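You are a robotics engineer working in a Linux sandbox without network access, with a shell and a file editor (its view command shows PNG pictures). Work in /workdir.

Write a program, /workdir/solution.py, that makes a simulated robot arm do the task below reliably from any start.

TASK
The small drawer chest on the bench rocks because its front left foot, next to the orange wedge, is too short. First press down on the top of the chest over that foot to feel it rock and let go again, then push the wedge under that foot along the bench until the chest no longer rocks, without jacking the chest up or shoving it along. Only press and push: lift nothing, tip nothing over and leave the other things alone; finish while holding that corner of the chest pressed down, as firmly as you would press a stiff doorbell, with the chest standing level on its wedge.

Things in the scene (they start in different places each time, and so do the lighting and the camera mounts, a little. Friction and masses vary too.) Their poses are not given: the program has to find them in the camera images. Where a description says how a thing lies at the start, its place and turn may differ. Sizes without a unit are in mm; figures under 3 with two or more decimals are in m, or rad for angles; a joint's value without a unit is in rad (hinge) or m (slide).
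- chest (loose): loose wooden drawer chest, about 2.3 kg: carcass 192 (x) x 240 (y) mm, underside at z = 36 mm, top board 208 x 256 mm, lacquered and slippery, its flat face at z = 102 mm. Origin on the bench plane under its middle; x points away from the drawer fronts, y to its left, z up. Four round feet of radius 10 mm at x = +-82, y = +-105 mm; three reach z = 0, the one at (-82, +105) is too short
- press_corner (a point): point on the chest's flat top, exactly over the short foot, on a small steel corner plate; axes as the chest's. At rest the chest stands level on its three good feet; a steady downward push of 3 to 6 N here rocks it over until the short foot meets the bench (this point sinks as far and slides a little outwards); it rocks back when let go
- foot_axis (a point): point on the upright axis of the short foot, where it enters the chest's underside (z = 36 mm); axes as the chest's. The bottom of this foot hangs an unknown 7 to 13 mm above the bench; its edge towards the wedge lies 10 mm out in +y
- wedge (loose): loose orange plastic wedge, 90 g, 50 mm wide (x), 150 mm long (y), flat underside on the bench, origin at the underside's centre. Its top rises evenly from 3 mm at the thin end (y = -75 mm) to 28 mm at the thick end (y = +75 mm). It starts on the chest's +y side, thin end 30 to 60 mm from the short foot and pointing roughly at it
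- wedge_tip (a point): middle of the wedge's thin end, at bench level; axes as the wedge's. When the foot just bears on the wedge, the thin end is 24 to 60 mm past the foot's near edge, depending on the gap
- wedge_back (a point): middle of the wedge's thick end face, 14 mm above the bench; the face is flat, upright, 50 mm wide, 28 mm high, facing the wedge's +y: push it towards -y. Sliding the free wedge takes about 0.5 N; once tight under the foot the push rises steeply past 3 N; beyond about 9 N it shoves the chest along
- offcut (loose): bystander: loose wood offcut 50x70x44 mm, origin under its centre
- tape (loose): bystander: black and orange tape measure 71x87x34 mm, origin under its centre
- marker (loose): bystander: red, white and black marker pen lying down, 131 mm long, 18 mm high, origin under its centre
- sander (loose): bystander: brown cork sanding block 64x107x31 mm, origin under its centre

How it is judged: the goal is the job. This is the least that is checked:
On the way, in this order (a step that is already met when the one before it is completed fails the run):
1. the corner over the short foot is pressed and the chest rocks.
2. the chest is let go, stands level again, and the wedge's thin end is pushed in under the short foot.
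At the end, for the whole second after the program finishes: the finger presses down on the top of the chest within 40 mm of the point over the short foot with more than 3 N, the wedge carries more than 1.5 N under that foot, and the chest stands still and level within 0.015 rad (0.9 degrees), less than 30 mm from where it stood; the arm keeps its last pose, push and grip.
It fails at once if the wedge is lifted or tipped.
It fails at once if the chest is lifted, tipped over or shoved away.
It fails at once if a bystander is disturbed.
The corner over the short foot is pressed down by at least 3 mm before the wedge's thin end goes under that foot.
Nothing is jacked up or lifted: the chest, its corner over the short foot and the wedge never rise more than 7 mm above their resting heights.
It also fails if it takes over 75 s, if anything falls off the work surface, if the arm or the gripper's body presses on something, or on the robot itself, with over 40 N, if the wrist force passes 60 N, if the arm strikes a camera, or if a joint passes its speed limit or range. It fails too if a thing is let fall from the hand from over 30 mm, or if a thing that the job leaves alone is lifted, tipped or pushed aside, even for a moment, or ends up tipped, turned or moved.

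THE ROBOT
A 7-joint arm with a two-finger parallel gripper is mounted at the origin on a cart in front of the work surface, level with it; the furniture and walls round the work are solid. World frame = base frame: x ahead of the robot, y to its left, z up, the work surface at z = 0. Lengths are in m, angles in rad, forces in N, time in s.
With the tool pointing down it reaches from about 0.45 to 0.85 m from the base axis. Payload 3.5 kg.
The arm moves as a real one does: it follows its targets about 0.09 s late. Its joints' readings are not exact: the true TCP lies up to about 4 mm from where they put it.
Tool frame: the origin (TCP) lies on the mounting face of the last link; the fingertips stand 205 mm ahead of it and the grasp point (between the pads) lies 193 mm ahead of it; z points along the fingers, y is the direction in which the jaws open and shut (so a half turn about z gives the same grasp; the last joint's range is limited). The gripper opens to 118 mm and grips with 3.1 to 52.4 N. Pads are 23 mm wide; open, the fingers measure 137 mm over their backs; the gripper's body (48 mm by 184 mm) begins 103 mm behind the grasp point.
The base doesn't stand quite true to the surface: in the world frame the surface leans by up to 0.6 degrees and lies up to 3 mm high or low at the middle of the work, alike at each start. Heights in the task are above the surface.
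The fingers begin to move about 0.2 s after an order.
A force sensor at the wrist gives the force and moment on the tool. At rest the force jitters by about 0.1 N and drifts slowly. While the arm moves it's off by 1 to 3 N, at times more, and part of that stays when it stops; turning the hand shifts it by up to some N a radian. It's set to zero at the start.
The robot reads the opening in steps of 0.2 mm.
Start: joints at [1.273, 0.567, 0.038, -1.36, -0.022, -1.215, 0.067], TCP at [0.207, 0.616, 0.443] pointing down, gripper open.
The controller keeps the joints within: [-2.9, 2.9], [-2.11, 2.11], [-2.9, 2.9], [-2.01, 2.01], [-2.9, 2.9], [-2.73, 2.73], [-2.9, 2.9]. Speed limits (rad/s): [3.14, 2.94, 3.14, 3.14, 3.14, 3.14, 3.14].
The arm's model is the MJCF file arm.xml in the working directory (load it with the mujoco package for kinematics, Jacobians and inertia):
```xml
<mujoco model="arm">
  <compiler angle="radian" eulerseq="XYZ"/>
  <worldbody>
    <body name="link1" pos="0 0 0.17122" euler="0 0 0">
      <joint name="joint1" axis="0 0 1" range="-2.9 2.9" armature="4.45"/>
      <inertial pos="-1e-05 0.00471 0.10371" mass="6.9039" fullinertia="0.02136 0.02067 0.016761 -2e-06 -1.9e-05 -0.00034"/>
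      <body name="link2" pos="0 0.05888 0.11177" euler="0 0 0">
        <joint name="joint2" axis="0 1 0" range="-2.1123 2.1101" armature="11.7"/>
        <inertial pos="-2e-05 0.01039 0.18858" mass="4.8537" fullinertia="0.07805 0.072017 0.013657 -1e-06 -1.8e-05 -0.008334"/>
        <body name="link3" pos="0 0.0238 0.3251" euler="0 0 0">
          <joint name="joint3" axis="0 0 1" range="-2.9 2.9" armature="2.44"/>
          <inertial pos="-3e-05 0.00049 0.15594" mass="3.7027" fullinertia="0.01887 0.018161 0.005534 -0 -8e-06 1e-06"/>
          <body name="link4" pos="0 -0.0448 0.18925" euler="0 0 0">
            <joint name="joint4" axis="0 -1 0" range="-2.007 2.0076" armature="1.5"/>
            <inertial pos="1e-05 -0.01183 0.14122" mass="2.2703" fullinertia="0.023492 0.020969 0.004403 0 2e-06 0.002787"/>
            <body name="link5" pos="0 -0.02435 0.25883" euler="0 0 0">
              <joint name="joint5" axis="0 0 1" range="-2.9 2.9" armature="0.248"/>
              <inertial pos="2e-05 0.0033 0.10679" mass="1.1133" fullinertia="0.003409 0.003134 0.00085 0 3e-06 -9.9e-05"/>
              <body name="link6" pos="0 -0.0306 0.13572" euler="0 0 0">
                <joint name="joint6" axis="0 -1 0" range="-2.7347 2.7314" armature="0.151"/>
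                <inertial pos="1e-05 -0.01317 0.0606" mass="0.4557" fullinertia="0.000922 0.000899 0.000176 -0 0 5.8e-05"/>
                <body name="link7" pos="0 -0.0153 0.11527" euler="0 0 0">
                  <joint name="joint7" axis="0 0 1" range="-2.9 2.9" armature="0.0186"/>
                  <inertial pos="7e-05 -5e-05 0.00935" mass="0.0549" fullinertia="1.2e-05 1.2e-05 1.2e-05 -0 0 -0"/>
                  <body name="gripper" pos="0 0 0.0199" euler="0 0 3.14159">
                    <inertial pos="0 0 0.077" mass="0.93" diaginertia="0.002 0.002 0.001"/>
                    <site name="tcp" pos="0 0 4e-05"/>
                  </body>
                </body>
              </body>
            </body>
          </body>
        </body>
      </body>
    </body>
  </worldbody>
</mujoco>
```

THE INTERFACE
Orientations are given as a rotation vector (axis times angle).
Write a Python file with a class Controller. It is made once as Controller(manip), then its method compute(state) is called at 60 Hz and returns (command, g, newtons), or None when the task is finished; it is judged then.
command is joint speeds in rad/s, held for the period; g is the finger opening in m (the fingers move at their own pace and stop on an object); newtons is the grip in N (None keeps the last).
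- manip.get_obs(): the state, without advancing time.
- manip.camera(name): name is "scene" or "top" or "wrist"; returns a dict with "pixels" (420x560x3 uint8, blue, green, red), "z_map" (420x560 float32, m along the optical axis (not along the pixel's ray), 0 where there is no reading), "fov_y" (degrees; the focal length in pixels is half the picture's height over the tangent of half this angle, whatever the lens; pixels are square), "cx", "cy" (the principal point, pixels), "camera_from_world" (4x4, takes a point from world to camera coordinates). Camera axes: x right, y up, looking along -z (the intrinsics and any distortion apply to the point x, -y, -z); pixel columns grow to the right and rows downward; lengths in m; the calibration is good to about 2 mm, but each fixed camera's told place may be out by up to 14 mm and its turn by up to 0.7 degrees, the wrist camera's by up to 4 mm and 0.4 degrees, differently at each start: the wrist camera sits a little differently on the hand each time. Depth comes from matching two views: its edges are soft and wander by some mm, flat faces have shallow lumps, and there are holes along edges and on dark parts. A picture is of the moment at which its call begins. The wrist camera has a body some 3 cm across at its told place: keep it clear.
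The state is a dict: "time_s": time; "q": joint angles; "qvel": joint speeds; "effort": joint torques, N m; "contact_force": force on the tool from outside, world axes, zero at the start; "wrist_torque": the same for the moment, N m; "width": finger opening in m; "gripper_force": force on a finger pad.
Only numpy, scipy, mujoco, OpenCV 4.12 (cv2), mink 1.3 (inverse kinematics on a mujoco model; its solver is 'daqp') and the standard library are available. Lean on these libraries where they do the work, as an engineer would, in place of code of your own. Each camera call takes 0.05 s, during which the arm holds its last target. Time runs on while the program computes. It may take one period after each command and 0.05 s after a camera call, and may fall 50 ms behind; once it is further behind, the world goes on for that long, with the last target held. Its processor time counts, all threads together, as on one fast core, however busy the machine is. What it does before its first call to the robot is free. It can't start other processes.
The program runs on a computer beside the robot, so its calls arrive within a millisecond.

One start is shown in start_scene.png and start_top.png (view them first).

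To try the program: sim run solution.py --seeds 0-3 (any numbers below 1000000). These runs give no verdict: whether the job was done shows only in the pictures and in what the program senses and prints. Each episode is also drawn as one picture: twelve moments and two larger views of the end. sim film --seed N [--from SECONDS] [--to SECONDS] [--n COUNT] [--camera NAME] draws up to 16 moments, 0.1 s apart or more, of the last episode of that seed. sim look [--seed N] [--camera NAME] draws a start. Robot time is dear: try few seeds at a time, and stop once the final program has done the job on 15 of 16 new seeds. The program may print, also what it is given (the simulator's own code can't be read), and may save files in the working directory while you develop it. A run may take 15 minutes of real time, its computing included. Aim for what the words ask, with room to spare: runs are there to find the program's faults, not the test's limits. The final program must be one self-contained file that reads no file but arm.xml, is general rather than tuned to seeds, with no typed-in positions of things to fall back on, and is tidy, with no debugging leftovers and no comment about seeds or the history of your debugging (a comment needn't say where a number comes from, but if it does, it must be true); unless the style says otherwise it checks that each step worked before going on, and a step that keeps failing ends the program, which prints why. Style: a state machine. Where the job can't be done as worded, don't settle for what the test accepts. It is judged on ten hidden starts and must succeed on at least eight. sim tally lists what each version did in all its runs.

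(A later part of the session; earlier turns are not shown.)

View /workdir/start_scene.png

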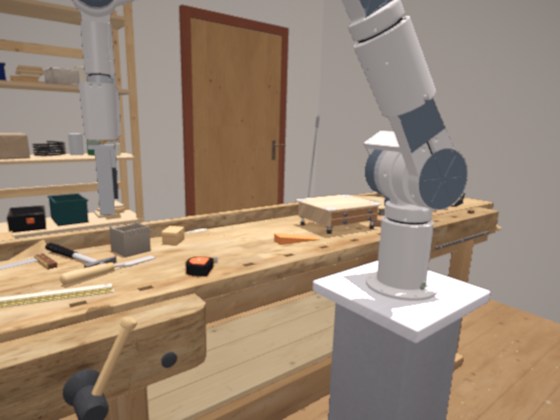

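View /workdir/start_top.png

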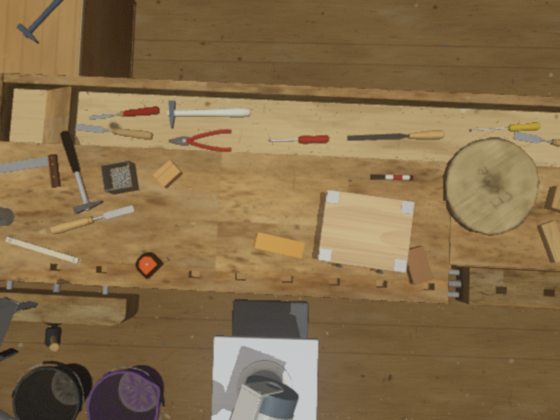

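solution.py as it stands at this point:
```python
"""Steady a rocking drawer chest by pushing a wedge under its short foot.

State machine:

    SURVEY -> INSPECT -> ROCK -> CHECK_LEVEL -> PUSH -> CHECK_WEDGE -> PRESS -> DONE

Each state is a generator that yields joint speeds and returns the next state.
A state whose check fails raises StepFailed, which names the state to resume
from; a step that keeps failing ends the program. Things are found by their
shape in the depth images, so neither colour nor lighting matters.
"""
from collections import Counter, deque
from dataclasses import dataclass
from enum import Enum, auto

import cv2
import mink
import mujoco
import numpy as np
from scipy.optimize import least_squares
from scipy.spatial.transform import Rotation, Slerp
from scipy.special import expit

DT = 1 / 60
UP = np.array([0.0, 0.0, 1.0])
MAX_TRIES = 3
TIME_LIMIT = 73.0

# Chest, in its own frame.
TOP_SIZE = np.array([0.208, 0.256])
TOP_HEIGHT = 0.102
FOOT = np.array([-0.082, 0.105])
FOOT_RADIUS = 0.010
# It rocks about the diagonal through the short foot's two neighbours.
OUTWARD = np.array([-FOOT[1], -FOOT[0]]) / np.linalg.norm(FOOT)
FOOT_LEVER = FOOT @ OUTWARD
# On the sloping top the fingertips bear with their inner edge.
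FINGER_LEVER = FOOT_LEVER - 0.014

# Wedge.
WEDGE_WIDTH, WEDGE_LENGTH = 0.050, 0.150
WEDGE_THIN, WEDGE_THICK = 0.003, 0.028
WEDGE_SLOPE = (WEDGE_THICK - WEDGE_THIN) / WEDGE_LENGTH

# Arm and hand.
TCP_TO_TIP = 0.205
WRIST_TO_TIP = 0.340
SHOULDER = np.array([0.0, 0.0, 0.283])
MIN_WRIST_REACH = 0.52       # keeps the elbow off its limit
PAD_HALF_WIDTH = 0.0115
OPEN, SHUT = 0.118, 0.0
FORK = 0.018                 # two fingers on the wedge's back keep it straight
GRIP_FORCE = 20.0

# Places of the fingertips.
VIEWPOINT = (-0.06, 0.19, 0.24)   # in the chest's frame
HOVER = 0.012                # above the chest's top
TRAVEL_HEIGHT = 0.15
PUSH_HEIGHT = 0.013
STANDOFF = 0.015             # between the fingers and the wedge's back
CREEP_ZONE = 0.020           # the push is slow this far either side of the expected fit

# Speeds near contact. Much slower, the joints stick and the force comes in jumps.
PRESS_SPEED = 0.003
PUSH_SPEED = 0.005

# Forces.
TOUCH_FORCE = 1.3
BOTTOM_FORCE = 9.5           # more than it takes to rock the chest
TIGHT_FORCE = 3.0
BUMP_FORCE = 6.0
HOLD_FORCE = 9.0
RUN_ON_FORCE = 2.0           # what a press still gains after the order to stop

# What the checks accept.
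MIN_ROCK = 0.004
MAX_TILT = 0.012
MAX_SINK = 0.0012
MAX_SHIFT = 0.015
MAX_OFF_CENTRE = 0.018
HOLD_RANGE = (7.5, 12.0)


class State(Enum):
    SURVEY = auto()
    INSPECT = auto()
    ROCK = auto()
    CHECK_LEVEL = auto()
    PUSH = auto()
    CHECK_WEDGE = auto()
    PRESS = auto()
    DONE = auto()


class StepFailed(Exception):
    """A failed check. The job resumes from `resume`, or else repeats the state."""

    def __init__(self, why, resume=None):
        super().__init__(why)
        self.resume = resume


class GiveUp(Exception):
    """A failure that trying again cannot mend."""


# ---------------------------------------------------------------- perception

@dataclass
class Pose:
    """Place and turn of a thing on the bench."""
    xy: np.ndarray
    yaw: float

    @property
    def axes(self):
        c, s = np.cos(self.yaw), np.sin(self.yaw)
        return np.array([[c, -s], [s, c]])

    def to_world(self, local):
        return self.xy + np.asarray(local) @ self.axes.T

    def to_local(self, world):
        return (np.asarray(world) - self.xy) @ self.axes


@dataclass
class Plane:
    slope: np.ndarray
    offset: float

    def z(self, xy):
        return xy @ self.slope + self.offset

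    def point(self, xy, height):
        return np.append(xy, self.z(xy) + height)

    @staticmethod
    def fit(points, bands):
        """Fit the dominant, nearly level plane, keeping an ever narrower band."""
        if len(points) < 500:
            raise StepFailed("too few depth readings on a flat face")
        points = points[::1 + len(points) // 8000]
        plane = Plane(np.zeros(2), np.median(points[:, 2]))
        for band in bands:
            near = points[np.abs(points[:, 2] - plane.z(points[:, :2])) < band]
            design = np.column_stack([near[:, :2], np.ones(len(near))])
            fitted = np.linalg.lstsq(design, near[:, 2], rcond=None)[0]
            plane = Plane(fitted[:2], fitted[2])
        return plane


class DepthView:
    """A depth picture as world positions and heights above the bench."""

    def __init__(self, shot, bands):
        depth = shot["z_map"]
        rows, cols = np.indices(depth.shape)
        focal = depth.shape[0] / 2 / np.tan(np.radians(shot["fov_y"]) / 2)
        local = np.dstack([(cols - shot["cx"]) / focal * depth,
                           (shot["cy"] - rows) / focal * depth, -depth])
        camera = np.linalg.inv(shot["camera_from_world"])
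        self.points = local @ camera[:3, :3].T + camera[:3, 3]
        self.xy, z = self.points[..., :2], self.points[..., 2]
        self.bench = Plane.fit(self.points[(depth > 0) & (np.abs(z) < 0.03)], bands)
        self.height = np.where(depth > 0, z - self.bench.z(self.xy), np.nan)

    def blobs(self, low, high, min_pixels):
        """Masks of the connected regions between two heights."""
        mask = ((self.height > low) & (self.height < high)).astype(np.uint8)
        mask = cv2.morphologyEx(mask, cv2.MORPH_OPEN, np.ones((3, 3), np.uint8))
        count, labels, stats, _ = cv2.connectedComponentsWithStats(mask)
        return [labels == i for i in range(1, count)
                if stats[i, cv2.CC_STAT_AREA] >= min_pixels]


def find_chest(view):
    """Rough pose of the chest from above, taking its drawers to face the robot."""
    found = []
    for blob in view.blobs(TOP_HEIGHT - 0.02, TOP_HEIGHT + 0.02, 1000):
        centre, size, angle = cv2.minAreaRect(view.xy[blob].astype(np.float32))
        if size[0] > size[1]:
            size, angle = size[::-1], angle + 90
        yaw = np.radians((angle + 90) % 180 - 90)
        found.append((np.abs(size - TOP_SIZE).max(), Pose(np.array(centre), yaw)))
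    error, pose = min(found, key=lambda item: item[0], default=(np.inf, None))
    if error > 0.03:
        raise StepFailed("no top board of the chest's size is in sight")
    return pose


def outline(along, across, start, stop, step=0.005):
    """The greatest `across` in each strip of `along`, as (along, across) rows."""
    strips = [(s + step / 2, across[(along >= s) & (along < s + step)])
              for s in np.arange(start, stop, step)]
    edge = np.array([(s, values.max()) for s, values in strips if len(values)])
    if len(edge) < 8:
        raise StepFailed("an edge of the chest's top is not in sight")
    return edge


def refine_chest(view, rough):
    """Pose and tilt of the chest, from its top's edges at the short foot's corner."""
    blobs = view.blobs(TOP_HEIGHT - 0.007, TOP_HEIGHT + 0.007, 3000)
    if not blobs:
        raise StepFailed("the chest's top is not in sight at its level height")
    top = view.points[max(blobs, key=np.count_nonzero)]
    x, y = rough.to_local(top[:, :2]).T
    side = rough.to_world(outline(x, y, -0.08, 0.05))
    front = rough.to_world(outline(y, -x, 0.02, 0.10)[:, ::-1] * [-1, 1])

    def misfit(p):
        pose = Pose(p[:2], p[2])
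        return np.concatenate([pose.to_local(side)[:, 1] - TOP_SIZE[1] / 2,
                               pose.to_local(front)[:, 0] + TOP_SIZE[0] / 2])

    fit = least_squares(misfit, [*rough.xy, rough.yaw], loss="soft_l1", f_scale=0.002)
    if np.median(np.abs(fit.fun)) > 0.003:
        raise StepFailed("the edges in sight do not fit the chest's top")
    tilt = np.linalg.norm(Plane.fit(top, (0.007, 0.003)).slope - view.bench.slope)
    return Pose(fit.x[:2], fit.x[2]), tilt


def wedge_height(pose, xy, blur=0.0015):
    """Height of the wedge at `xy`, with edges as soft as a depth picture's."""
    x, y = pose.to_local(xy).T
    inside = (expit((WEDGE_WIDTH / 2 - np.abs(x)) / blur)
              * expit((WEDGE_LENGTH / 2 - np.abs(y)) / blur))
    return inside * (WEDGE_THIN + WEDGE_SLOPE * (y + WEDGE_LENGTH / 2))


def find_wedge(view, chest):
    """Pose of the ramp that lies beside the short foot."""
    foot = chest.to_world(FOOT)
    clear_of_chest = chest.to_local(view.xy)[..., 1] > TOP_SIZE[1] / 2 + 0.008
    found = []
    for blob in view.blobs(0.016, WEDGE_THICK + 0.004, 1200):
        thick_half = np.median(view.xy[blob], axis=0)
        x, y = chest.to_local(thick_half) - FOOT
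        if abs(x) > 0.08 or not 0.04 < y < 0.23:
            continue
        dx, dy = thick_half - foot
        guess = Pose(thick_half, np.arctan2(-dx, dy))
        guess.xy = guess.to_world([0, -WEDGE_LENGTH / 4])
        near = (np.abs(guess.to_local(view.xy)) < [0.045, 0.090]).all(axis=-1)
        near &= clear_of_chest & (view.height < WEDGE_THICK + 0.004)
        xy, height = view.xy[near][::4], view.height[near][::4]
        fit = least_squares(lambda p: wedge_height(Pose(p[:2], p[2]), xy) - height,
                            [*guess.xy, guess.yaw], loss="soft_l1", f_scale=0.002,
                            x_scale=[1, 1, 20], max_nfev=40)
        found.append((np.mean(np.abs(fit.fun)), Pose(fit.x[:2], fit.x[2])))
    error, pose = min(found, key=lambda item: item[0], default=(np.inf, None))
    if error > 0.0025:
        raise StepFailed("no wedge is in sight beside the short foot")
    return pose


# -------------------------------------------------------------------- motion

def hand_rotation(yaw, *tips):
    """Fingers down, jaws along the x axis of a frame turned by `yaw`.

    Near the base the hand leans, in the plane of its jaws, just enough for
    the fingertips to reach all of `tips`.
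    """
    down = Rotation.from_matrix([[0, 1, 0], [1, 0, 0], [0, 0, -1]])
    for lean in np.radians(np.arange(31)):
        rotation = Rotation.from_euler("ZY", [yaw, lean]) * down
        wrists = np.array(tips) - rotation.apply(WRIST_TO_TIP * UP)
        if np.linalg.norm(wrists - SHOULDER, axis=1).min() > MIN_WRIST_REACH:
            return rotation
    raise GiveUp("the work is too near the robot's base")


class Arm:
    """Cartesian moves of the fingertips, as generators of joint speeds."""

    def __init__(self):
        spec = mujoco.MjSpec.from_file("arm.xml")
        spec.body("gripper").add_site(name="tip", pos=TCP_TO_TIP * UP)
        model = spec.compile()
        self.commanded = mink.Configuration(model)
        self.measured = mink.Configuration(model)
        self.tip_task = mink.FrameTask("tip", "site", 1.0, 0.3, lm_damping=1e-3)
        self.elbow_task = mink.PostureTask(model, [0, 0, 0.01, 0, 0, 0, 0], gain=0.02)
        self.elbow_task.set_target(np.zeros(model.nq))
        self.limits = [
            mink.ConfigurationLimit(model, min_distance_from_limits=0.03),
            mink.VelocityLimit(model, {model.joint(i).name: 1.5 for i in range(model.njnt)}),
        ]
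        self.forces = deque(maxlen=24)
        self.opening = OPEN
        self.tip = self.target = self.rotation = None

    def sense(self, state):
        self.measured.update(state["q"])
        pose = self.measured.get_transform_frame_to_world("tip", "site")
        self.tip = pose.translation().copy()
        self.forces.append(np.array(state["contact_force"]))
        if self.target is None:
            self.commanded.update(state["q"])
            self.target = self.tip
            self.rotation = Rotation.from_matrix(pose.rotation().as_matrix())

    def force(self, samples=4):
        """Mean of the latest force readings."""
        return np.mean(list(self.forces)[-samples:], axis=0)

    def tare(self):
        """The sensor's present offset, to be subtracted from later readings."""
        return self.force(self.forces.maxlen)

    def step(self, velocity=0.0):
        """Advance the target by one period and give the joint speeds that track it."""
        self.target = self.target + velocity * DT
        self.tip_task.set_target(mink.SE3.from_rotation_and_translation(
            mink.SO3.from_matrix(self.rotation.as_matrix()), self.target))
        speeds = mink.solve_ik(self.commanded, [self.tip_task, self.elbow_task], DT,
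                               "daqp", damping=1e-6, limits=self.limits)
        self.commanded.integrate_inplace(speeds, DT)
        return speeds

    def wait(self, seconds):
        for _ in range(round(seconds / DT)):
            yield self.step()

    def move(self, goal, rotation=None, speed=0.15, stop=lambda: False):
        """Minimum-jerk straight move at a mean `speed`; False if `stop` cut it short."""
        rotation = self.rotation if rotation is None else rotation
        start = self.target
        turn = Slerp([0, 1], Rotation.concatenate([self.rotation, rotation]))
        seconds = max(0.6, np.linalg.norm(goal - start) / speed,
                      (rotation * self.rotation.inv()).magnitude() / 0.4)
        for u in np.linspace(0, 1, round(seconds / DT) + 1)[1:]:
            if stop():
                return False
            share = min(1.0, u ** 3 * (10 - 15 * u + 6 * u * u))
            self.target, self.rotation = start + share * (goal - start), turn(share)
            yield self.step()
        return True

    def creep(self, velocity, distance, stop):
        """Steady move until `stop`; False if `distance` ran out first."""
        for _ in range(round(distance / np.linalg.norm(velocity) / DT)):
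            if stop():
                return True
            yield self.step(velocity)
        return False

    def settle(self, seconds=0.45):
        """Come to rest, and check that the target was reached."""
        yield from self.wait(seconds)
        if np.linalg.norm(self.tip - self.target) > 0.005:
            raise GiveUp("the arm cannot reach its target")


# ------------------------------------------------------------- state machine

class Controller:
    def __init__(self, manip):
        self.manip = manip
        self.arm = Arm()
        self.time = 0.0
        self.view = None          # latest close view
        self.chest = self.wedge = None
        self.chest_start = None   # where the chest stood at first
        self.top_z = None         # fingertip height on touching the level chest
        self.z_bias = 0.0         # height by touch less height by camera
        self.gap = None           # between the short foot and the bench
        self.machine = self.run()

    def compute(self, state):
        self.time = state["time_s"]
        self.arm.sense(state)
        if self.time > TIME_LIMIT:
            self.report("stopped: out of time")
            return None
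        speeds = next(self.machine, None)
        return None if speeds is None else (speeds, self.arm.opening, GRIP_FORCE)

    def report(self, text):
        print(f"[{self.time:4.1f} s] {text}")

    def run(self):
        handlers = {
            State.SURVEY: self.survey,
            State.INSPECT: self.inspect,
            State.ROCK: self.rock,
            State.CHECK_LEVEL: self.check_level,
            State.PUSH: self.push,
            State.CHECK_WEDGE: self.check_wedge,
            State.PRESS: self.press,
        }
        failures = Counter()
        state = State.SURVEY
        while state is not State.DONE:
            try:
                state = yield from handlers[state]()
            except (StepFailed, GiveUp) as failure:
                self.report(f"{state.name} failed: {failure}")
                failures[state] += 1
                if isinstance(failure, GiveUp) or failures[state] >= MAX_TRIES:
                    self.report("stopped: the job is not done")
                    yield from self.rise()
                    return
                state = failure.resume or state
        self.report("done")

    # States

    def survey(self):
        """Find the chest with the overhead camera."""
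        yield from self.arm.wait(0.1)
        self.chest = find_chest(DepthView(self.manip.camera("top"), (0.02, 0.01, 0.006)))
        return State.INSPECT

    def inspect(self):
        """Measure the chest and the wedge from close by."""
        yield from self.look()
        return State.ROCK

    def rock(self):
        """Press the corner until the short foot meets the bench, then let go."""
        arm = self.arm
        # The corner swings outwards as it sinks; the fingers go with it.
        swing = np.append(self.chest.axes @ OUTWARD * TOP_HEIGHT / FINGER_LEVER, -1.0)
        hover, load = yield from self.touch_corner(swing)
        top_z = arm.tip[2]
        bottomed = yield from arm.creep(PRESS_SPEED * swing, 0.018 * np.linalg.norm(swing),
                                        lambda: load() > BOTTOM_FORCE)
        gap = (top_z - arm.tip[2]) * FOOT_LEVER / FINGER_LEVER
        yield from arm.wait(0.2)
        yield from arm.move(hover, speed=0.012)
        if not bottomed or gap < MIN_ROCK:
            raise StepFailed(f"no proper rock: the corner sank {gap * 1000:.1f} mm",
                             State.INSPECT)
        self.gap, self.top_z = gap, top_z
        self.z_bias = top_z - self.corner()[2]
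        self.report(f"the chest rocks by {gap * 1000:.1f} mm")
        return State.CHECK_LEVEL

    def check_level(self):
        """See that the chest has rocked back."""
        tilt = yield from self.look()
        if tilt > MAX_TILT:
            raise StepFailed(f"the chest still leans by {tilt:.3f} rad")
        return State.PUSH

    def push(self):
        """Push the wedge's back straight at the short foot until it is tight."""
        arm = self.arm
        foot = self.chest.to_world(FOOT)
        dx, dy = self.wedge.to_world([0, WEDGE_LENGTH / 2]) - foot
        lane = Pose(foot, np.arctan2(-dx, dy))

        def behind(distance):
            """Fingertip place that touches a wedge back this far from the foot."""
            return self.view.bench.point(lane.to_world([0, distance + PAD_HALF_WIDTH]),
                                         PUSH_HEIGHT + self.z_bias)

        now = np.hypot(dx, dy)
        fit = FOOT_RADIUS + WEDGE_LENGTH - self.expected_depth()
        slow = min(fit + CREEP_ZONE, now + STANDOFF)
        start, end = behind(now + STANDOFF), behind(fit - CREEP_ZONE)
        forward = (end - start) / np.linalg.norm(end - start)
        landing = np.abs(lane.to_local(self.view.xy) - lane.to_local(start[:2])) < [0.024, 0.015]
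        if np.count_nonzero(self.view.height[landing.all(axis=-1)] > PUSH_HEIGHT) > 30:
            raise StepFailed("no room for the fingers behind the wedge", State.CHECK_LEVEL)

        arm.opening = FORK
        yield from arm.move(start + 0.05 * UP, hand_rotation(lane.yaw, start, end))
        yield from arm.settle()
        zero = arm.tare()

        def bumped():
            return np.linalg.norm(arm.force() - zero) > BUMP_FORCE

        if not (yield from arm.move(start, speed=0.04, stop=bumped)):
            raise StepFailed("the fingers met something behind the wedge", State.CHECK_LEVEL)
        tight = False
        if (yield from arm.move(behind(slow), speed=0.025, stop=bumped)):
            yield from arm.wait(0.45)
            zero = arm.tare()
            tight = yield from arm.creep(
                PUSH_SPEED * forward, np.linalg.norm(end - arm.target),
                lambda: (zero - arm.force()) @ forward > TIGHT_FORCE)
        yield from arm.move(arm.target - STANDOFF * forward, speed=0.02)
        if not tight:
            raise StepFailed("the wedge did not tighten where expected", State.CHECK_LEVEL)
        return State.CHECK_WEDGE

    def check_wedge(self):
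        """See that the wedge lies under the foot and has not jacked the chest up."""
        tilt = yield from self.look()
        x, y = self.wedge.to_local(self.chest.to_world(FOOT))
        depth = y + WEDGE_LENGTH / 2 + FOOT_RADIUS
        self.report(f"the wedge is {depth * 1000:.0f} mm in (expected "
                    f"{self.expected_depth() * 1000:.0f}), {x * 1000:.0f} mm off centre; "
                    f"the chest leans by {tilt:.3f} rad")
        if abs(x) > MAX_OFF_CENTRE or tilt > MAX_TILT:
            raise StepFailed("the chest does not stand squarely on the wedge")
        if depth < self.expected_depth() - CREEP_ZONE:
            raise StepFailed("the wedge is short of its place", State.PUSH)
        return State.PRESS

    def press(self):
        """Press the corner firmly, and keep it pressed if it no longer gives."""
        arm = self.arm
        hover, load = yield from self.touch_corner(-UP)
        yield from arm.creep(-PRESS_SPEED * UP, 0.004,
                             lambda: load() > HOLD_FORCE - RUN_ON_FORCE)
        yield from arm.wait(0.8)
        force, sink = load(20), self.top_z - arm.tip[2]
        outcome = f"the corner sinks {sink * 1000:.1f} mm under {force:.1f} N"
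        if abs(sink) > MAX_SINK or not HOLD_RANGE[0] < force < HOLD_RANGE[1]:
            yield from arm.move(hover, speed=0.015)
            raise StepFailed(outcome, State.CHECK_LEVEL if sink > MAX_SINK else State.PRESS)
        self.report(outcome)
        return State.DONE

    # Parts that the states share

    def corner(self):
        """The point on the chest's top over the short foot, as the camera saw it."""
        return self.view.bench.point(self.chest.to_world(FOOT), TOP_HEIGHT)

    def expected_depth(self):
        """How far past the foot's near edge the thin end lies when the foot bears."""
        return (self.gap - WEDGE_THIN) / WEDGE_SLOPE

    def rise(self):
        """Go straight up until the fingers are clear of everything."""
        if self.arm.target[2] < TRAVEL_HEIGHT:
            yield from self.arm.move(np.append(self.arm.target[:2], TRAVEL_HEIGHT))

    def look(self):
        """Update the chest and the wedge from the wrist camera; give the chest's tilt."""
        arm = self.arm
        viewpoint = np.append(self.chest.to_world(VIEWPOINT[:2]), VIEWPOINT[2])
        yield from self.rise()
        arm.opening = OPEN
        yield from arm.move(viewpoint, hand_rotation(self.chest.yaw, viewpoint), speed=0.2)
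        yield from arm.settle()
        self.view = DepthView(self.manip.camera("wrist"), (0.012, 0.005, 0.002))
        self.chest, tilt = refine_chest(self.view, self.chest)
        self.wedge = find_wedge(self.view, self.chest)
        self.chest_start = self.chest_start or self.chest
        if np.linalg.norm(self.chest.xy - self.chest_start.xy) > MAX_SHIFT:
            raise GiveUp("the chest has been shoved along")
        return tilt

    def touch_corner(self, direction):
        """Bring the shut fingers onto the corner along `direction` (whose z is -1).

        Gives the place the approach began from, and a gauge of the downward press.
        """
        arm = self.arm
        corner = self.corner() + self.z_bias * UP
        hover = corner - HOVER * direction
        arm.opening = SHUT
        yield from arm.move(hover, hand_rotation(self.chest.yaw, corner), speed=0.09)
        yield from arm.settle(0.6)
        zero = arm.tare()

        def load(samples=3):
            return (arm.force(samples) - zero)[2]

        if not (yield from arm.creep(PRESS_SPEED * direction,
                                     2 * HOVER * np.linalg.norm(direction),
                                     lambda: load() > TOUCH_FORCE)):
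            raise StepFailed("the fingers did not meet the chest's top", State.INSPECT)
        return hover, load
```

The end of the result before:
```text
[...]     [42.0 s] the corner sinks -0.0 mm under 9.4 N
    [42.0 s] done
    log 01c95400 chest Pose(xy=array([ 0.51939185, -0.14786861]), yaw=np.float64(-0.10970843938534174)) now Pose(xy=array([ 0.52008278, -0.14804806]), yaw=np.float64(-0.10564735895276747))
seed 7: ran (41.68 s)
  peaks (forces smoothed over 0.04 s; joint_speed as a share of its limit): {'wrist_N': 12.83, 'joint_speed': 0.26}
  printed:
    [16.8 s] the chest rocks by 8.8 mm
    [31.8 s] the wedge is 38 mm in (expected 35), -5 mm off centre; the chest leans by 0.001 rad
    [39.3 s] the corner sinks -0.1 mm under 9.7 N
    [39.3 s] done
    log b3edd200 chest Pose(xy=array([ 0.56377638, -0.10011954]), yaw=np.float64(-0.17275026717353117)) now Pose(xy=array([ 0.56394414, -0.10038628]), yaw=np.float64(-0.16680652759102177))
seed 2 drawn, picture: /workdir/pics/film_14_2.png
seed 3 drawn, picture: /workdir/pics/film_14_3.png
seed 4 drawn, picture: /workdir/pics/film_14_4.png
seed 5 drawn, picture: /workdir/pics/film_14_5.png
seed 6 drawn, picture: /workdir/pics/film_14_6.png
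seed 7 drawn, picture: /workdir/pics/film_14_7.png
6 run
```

```bash
cd /workdir; cat > dev/audit.py <<'E'
import pickle,numpy as np,sys,itertools,cv2
sys.path.insert(0,'.')
from solution import *
np.set_printoptions(precision=1,suppress=True,linewidth=160)
def tilt(c):
    v=DepthView(c,(.012,.005,.002));b=max(v.blobs(.085,.115,3000),key=np.count_nonzero)
    return np.linalg.norm(Plane.fit(v.points[b],(.012,.004,.002)).slope-v.bench.slope)
if __name__=='__main__':
  for k in range(2):
    log,p=pickle.load(open(f'dev/p2_{k}.pkl','rb'));print('reference: free %.4f rocked %.4f'%(tilt(p['over']),tilt(p['held'])))
  ims=[]
  for k in sys.argv[1:]:
    log,p=pickle.load(open(f'dev/r_{k}.pkl','rb'));out=[]
    F=np.array([l[1]['contact_force'] for l in log]);i=0
    for ph,g in itertools.groupby(log,key=lambda l:l[0]):
        n=len(list(g));f=F[i:i+n]
        if ph.startswith('push') or ph=='': out.append('%s %.1f'%(ph[5:],np.linalg.norm(f-F[max(0,i-10):i].mean(0),axis=1).max()))
        i+=n
    q=np.array([l[1]['q'] for l in log])
    print(k,'final tilt %.4f'%tilt(p[-1][1]),out,'last s Fz',F[-60:,2].min().round(1),F[-60:,2].max().round(1),'q4 %.2f'%q[:,3].min())
    ims.append(np.hstack([cv2.resize(x[1]['pixels'],None,fx=.7,fy=.7) for x in p[1:5]]))
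  cv2.imwrite('dev/a.png',np.vstack(ims))
E
python dev/audit.py e6461800 06a8c600 a88e3a00 1b081a00 01c95400 b3edd200
```

View /workdir/dev/a.png

```text
reference: free 0.0012 rocked 0.0705
reference: free 0.0005 rocked 0.0816
e6461800 final tilt 0.0014 ['move 3.4', 'settle/wait 1.2', 'move 1.5', 'wait 0.3', 'creep 3.5', 'move 4.0', ' 0.4'] last s Fz 9.3 9.9 q4 -1.88
06a8c600 final tilt 0.0011 ['move 2.9', 'settle/wait 0.6', 'move 1.6', 'wait 0.4', 'creep 3.4', 'move 4.0', ' 0.4'] last s Fz 8.8 9.5 q4 -1.89
a88e3a00 final tilt 0.0015 ['move 2.7', 'settle/wait 0.9', 'move 1.9', 'wait 0.3', 'creep 3.4', 'move 3.5', ' 0.3'] last s Fz 9.5 10.0 q4 -1.96
1b081a00 final tilt 0.0017 ['move 3.0', 'settle/wait 1.0', 'move 1.6', 'wait 0.4', 'creep 3.1', 'move 3.7', ' 0.3'] last s Fz 9.5 9.9 q4 -1.96
01c95400 final tilt 0.0023 ['move 2.9', 'settle/wait 0.7', 'move 1.9', 'wait 0.3', 'creep 3.3', 'move 3.3', ' 0.3'] last s Fz 9.1 9.6 q4 -1.98
b3edd200 final tilt 0.0012 ['move 3.4', 'settle/wait 0.8', 'move 1.4', 'wait 0.5', 'creep 3.2', 'move 3.6', ' 0.3'] last s Fz 9.4 9.8 q4 -1.96
```

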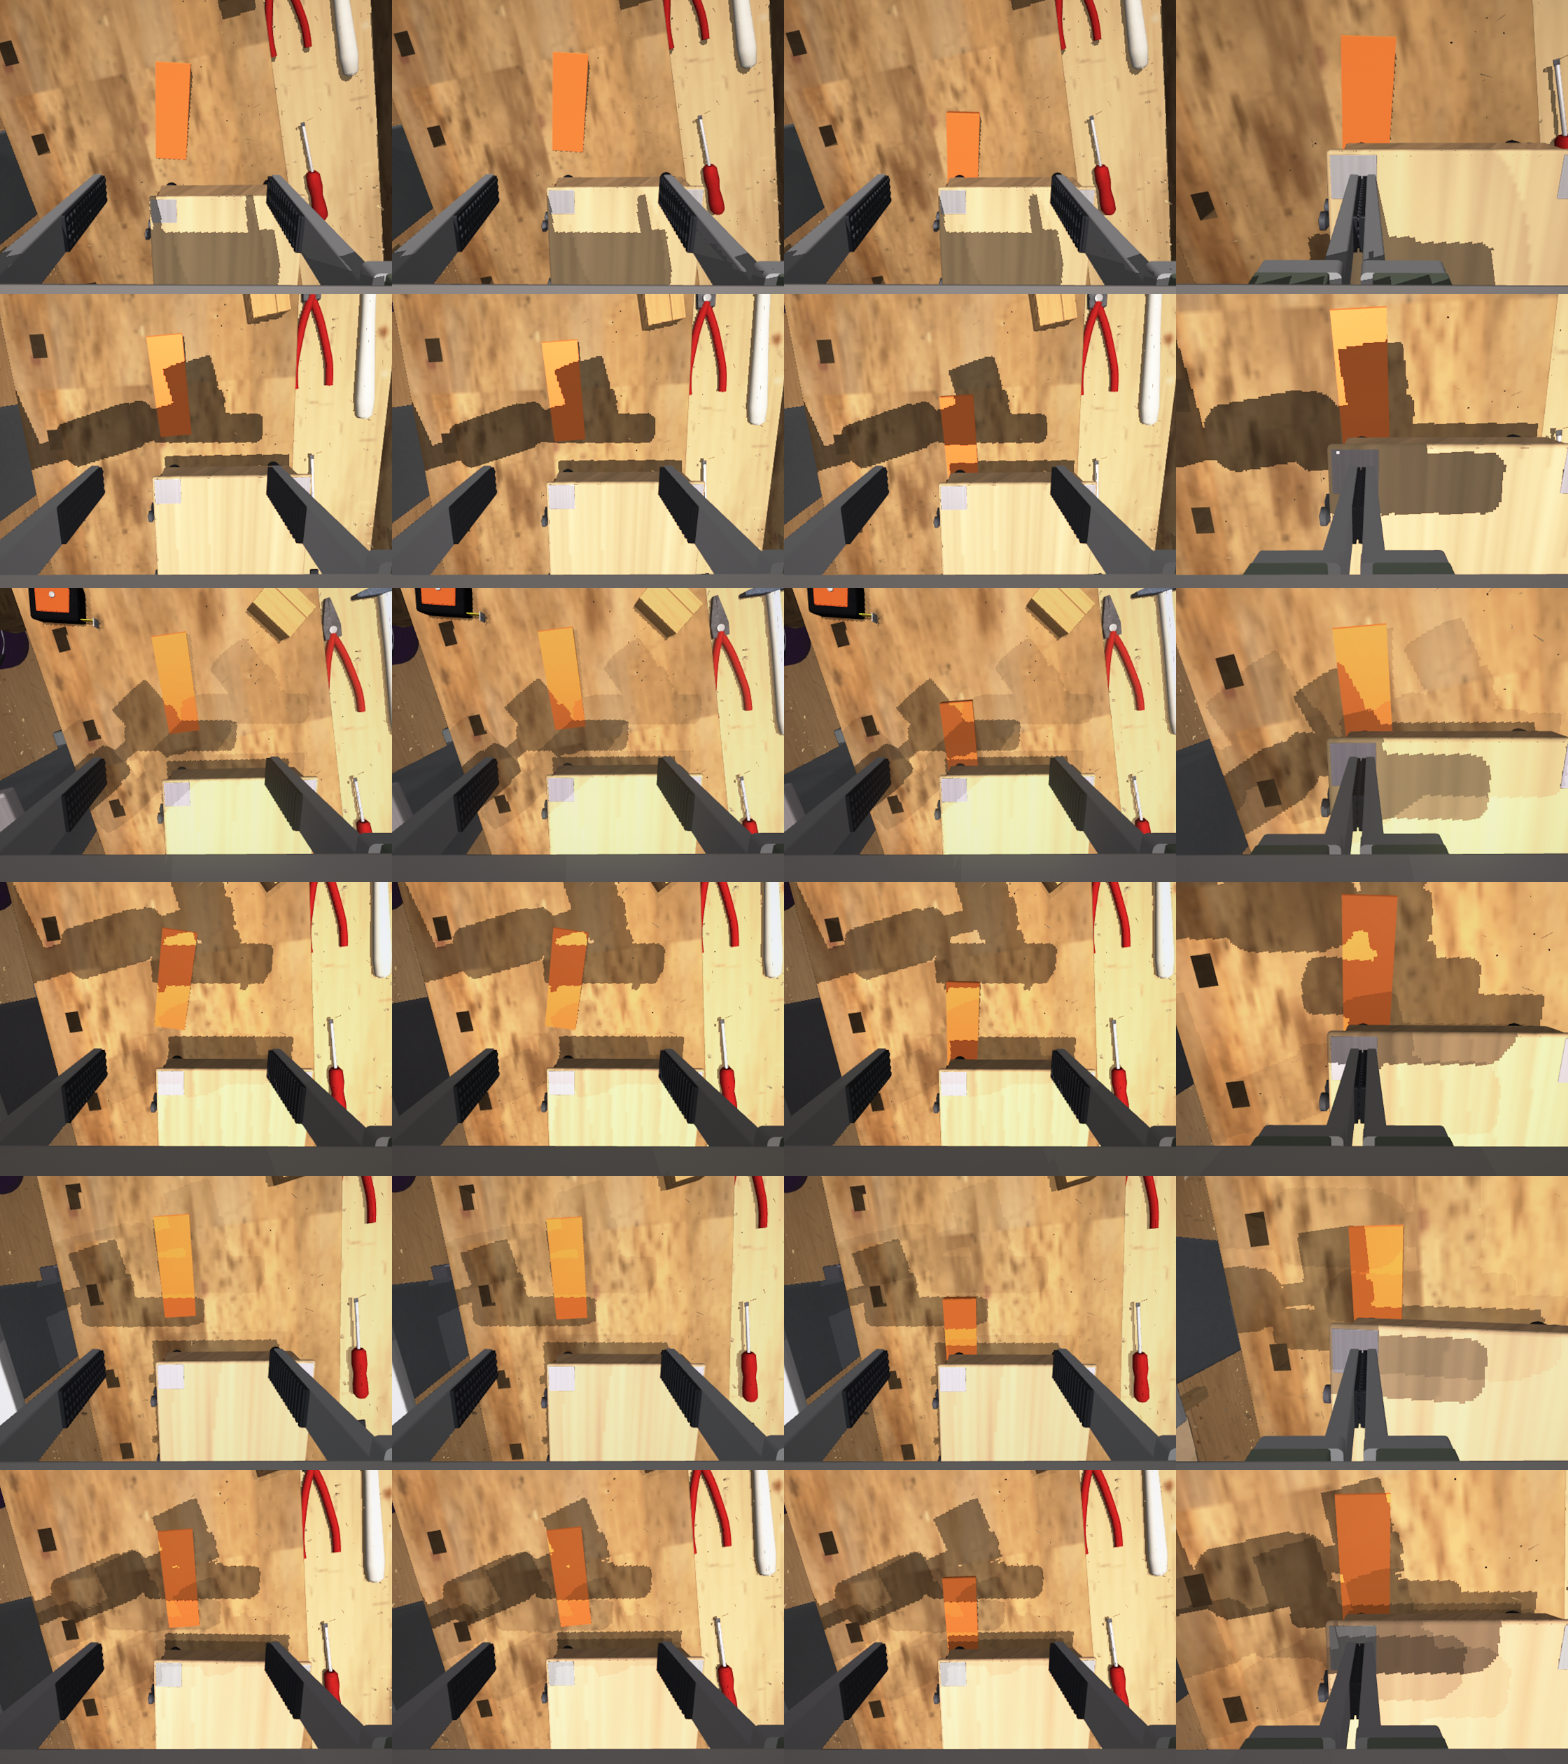

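```bash
cd /workdir; cat > dev/m.py <<'E'
import pickle,numpy as np,sys
for k in sys.argv[1:]:
    log,p=pickle.load(open(f'dev/r_{k}.pkl','rb'))
    F=np.array([l[1]['contact_force'][2] for l in log]);ph=np.array([l[0] for l in log]);S=np.convolve(F,np.ones(3)/3)[:len(F)]
    o=[]
    for n in('rock','press'):
        i=np.where(ph==n+'/touch_corner/creep')[0];z=F[i[0]-24:i[0]].mean();o.append('%s noise %.2f width %.4f'%(n,(S[i[:-25]]-z).max(),log[i[0]-36][1]['width']))
        if n=='rock':
            j=np.where(ph=='rock/creep')[0][25:-30];o.append('rocking %.1f..%.1f'%((S[j]-z).min(),(S[j]-z).max()))
    q=np.array([l[1]['q'] for l in log]);print(k,o,ph[q[:,3].argmin()],q[:,3].min().round(3),np.abs(q).max(0).round(2))
E
python dev/m.py e6461800 06a8c600 a88e3a00 1b081a00 01c95400 b3edd200
```

```text
e6461800 ['rock noise 0.23 width 0.0005', 'rocking 1.7..2.8', 'press noise 0.35 width 0.0005'] rock/move -1.883 [1.28 0.76 0.04 1.88 0.02 1.22 1.38]
06a8c600 ['rock noise 0.45 width 0.0005', 'rocking 1.3..1.9', 'press noise 0.52 width 0.0005'] rock/move -1.894 [1.28 0.73 0.04 1.89 0.02 1.22 1.44]
a88e3a00 ['rock noise 0.35 width 0.0005', 'rocking 1.3..2.5', 'press noise 0.14 width 0.0005'] rock/move -1.958 [1.28 0.78 0.04 1.96 0.04 1.22 1.09]
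1b081a00 ['rock noise 0.72 width 0.0005', 'rocking 2.0..2.8', 'press noise 0.38 width 0.0005'] rock/move -1.957 [1.28 0.73 0.04 1.96 0.02 1.22 1.4 ]
01c95400 ['rock noise 0.31 width 0.0005', 'rocking 0.9..2.2', 'press noise 0.40 width 0.0005'] rock/creep -1.976 [1.28 0.72 0.04 1.98 0.12 1.22 1.5 ]
b3edd200 ['rock noise 0.79 width 0.0005', 'rocking 1.4..1.9', 'press noise 0.37 width 0.0005'] rock/move -1.96 [1.28 0.73 0.04 1.96 0.02 1.22 1.32]
```

```bash
cd /workdir; python - <<'E'
s=open('solution.py').read()
def rep(a,b):
    global s
    assert s.count(a)==1,a
    s=s.replace(a,b)
rep("FINGER_LEVER = FOOT_LEVER - 0.014\n","FINGER_LEVER = FOOT_LEVER - 0.014\nMAX_ROCK = 0.017\n")
rep("MIN_WRIST_REACH = 0.52       #","MIN_WRIST_REACH = 0.523      #")
rep("PUSH_SPEED = 0.005\n","PUSH_SPEED = 0.005\nSIDE_GIVE = 0.0004           # m/s per N of sideways drag on the fingertips\n")
rep("TOUCH_FORCE = 1.3","TOUCH_FORCE = 1.6")
rep("BOTTOM_FORCE = 9.5           # more than it takes to rock the chest\n","BOTTOM_FORCE = 9.5           # more than it takes to rock the chest\nMAX_PRESS_FORCE = 14.0\n")
rep('''    def creep(self, velocity, distance, stop):
        """Steady move until `stop`; False if `distance` ran out first."""''','''    def creep(self, velocity, distance, stop, give=lambda: 0.0):
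        """Steady move, plus `give`, until `stop`; False if `distance` ran out first."""''')
rep("yield self.step(velocity)\n","yield self.step(velocity + give())\n")
a=s.index("        # The corner swings outwards");b=s.index("        if not bottomed or gap")
s=s[:a]+'''        hover, force = yield from self.touch_corner(State.INSPECT)
        touch, top_z = arm.target, arm.tip[2]

        def bottomed_out():
            sunk = top_z - arm.tip[2] > MIN_ROCK
            return force()[2] > (BOTTOM_FORCE if sunk else MAX_PRESS_FORCE)

        # The fingers go with the corner, so that they press without dragging it.
        swing = self.swing()
        bottomed = yield from arm.creep(PRESS_SPEED * swing, MAX_ROCK * np.linalg.norm(swing),
                                        bottomed_out, lambda: SIDE_GIVE * force() * [1, 1, 0])
        gap = (top_z - arm.tip[2]) * FOOT_LEVER / FINGER_LEVER
        yield from arm.wait(0.2)
        yield from arm.move(touch - (hover[2] - touch[2]) * swing, speed=0.012)
'''+s[b:]
rep("hover, load = yield from self.touch_corner(-UP)","hover, force = yield from self.touch_corner(State.CHECK_WEDGE)")
rep("lambda: load() > HOLD_FORCE","lambda: force()[2] > HOLD_FORCE")
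rep("force, sink = load(20),","load, sink = force(20)[2],")
rep("under {force:.1f} N","under {load:.1f} N")
rep("HOLD_RANGE[0] < force <","HOLD_RANGE[0] < load <")
rep('''    def expected_depth(self):''','''    def swing(self):
        """The corner's motion for each unit that it sinks: down and outwards."""
        return np.append(self.chest.axes @ OUTWARD * TOP_HEIGHT / FINGER_LEVER, -1.0)

    def expected_depth(self):''')
a=s.index("    def touch_corner(")
s=s[:a]+'''    def touch_corner(self, resume):
        """Lower the shut fingers onto the corner; after a miss, go back to `resume`.

        Gives the place the descent began from, and a gauge of the contact force.
        """
        arm = self.arm
        corner = self.corner() + self.z_bias * UP
        hover = corner + HOVER * UP
        rotation = hand_rotation(self.chest.yaw, corner, corner + MAX_ROCK * self.swing())
        arm.opening = SHUT
        yield from arm.move(hover, rotation, speed=0.09)
        yield from arm.settle(0.6)
        zero = arm.tare()

        def force(samples=3):
            return arm.force(samples) - zero

        if not (yield from arm.creep(-PRESS_SPEED * UP, 2 * HOVER,
                                     lambda: force()[2] > TOUCH_FORCE)):
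            raise StepFailed("the fingers did not meet the chest's top", resume)
        return hover, force
'''
open('solution.py','w').write(s)
E
cat solution.py dev/tail.py > dev/d.py; sim run dev/d.py --seeds 3,6,16,18 | tee dev/out; K=$(awk '/ log /{print $2}' dev/out); python dev/m.py $K; python dev/audit.py $K
cat solution.py > dev/f.py; cat >> dev/f.py <<'E'

_creep=Arm.creep; _n=[0]
def creep(self,velocity,distance,stop,give=lambda:0.):
    if abs(np.linalg.norm(velocity)-PUSH_SPEED)<1e-6 and not _n[0]:
        _n[0]=1; yield from _creep(self,velocity,0.008,stop); return True
    return (yield from _creep(self,velocity,distance,stop,give))
Arm.creep=creep
E
cat dev/tail.py >> dev/f.py; sim run dev/f.py --seeds 14-14
```

```text
seed 3: ran (40.87 s)
  peaks (forces smoothed over 0.04 s; joint_speed as a share of its limit): {'wrist_N': 12.12, 'joint_speed': 0.28}
  printed:
    [15.5 s] the chest rocks by 7.6 mm
    [30.9 s] the wedge is 29 mm in (expected 28), -1 mm off centre; the chest leans by 0.001 rad
    [38.5 s] the corner sinks 0.1 mm under 9.5 N
    [38.5 s] done
    log 06a8c600 chest Pose(xy=array([ 0.60112741, -0.09154652]), yaw=np.float64(-0.05117718264962405)) now Pose(xy=array([ 0.60140503, -0.09171827]), yaw=np.float64(-0.04682051183956071))
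seed 6: ran (43.92 s)
  peaks (forces smoothed over 0.04 s; joint_speed as a share of its limit): {'wrist_N': 12.19, 'joint_speed': 0.28}
  printed:
    [17.4 s] the chest rocks by 12.9 mm
    [34.0 s] the wedge is 60 mm in (expected 59), -3 mm off centre; the chest leans by 0.001 rad
    [41.6 s] the corner sinks 0.2 mm under 9.1 N
    [41.6 s] done
    log 01c95400 chest Pose(xy=array([ 0.51939185, -0.14786861]), yaw=np.float64(-0.10970843938534174)) now Pose(xy=array([ 0.5202753 , -0.14795332]), yaw=np.float64(-0.10584091655714753))
seed 16: ran (41.55 s)
  peaks (forces smoothed over 0.04 s; joint_speed as a share of its limit): {'wrist_N': 11.87, 'joint_speed': 0.26}
  printed:
    [15.3 s] the chest rocks by 10.7 mm
    [31.6 s] the wedge is 49 mm in (expected 46), -4 mm off centre; the chest leans by 0.000 rad
    [39.2 s] the corner sinks 0.2 mm under 8.7 N
    [39.2 s] done
    log 376b3c00 chest Pose(xy=array([ 0.47791192, -0.00351458]), yaw=np.float64(-0.13590611694611274)) now Pose(xy=array([ 0.47818214, -0.00331469]), yaw=np.float64(-0.1292717031649267))
seed 18: ran (43.0 s)
  peaks (forces smoothed over 0.04 s; joint_speed as a share of its limit): {'wrist_N': 12.07, 'joint_speed': 0.25}
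  printed:
    [16.7 s] the chest rocks by 12.9 mm
    [33.1 s] the wedge is 61 mm in (expected 59), -4 mm off centre; the chest leans by 0.001 rad
    [40.6 s] the corner sinks 0.2 mm under 8.7 N
    [40.6 s] done
    log 12690a00 chest Pose(xy=array([ 0.4841511 , -0.11487181]), yaw=np.float64(-0.22536851238002645)) now Pose(xy=array([ 0.4836867, -0.1150307]), yaw=np.float64(-0.23311655186699967))
seed 3 drawn, picture: /workdir/pics/film_18_3.png
seed 6 drawn, picture: /workdir/pics/film_18_6.png
seed 16 drawn, picture: /workdir/pics/film_18_16.png
seed 18 drawn, picture: /workdir/pics/film_18_18.png
4 run
06a8c600 ['rock noise 0.32 width 0.0005', 'rocking 1.5..2.1', 'press noise 0.48 width 0.0005'] rock/move -1.891 [1.28 0.73 0.04 1.89 0.02 1.22 1.44]
01c95400 ['rock noise 0.33 width 0.0005', 'rocking 1.3..3.3', 'press noise 0.14 width 0.0005'] push/move -1.919 [1.28 0.72 0.04 1.92 0.12 1.22 1.51]
376b3c00 ['rock noise 0.39 width 0.0005', 'rocking 1.3..5.1', 'press noise 0.46 width 0.0005'] rock/move -1.903 [1.28 0.76 0.04 1.9  0.15 1.22 1.28]
12690a00 ['rock noise 0.45 width 0.0005', 'rocking 0.9..4.0', 'press noise 0.50 width 0.0005'] rock/move -1.912 [1.28 0.75 0.04 1.91 0.17 1.22 1.38]
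reference: free 0.0012 rocked 0.0705
reference: free 0.0005 rocked 0.0816
06a8c600 final tilt 0.0008 ['move 2.9', 'settle/wait 1.2', 'move 1.7', 'wait 0.4', 'creep 3.3', 'move 3.6', ' 0.4'] last s Fz 9.4 9.7 q4 -1.89
01c95400 final tilt 0.0023 ['move 3.4', 'settle/wait 0.9', 'move 2.0', 'wait 0.3', 'creep 3.3', 'move 3.4', ' 0.3'] last s Fz 9.1 9.4 q4 -1.92
376b3c00 final tilt 0.0015 ['move 2.8', 'settle/wait 0.7', 'move 1.8', 'wait 0.3', 'creep 3.1', 'move 3.8', ' 0.3'] last s Fz 8.3 8.6 q4 -1.90
12690a00 final tilt 0.0026 ['move 3.3', 'settle/wait 0.7', 'move 1.9', 'wait 0.3', 'creep 3.3', 'move 4.3', ' 0.3'] last s Fz 9.4 9.9 q4 -1.91
seed 14: ran (60.0 s)
  peaks (forces smoothed over 0.04 s; joint_speed as a share of its limit): {'wrist_N': 11.48, 'joint_speed': 0.3}
  printed:
    [14.9 s] the chest rocks by 10.9 mm
    [28.7 s] the wedge is 38 mm in (expected 47), -4 mm off centre; the chest leans by 0.001 rad
    [37.6 s] PRESS failed: the corner sinks 1.6 mm under 8.9 N
    [50.1 s] the wedge is 47 mm in (expected 47), -1 mm off centre; the chest leans by 0.001 rad
    [57.6 s] the corner sinks 0.2 mm under 9.5 N
    [57.6 s] done
    log 0b69a000 chest Pose(xy=array([ 0.52068565, -0.08941373]), yaw=np.float64(0.030011581164634187)) now Pose(xy=array([ 0.52199392, -0.08898375]), yaw=np.float64(0.05453199763064763))
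seed 14 drawn, picture: /workdir/pics/film_19_14.png
1 run
```

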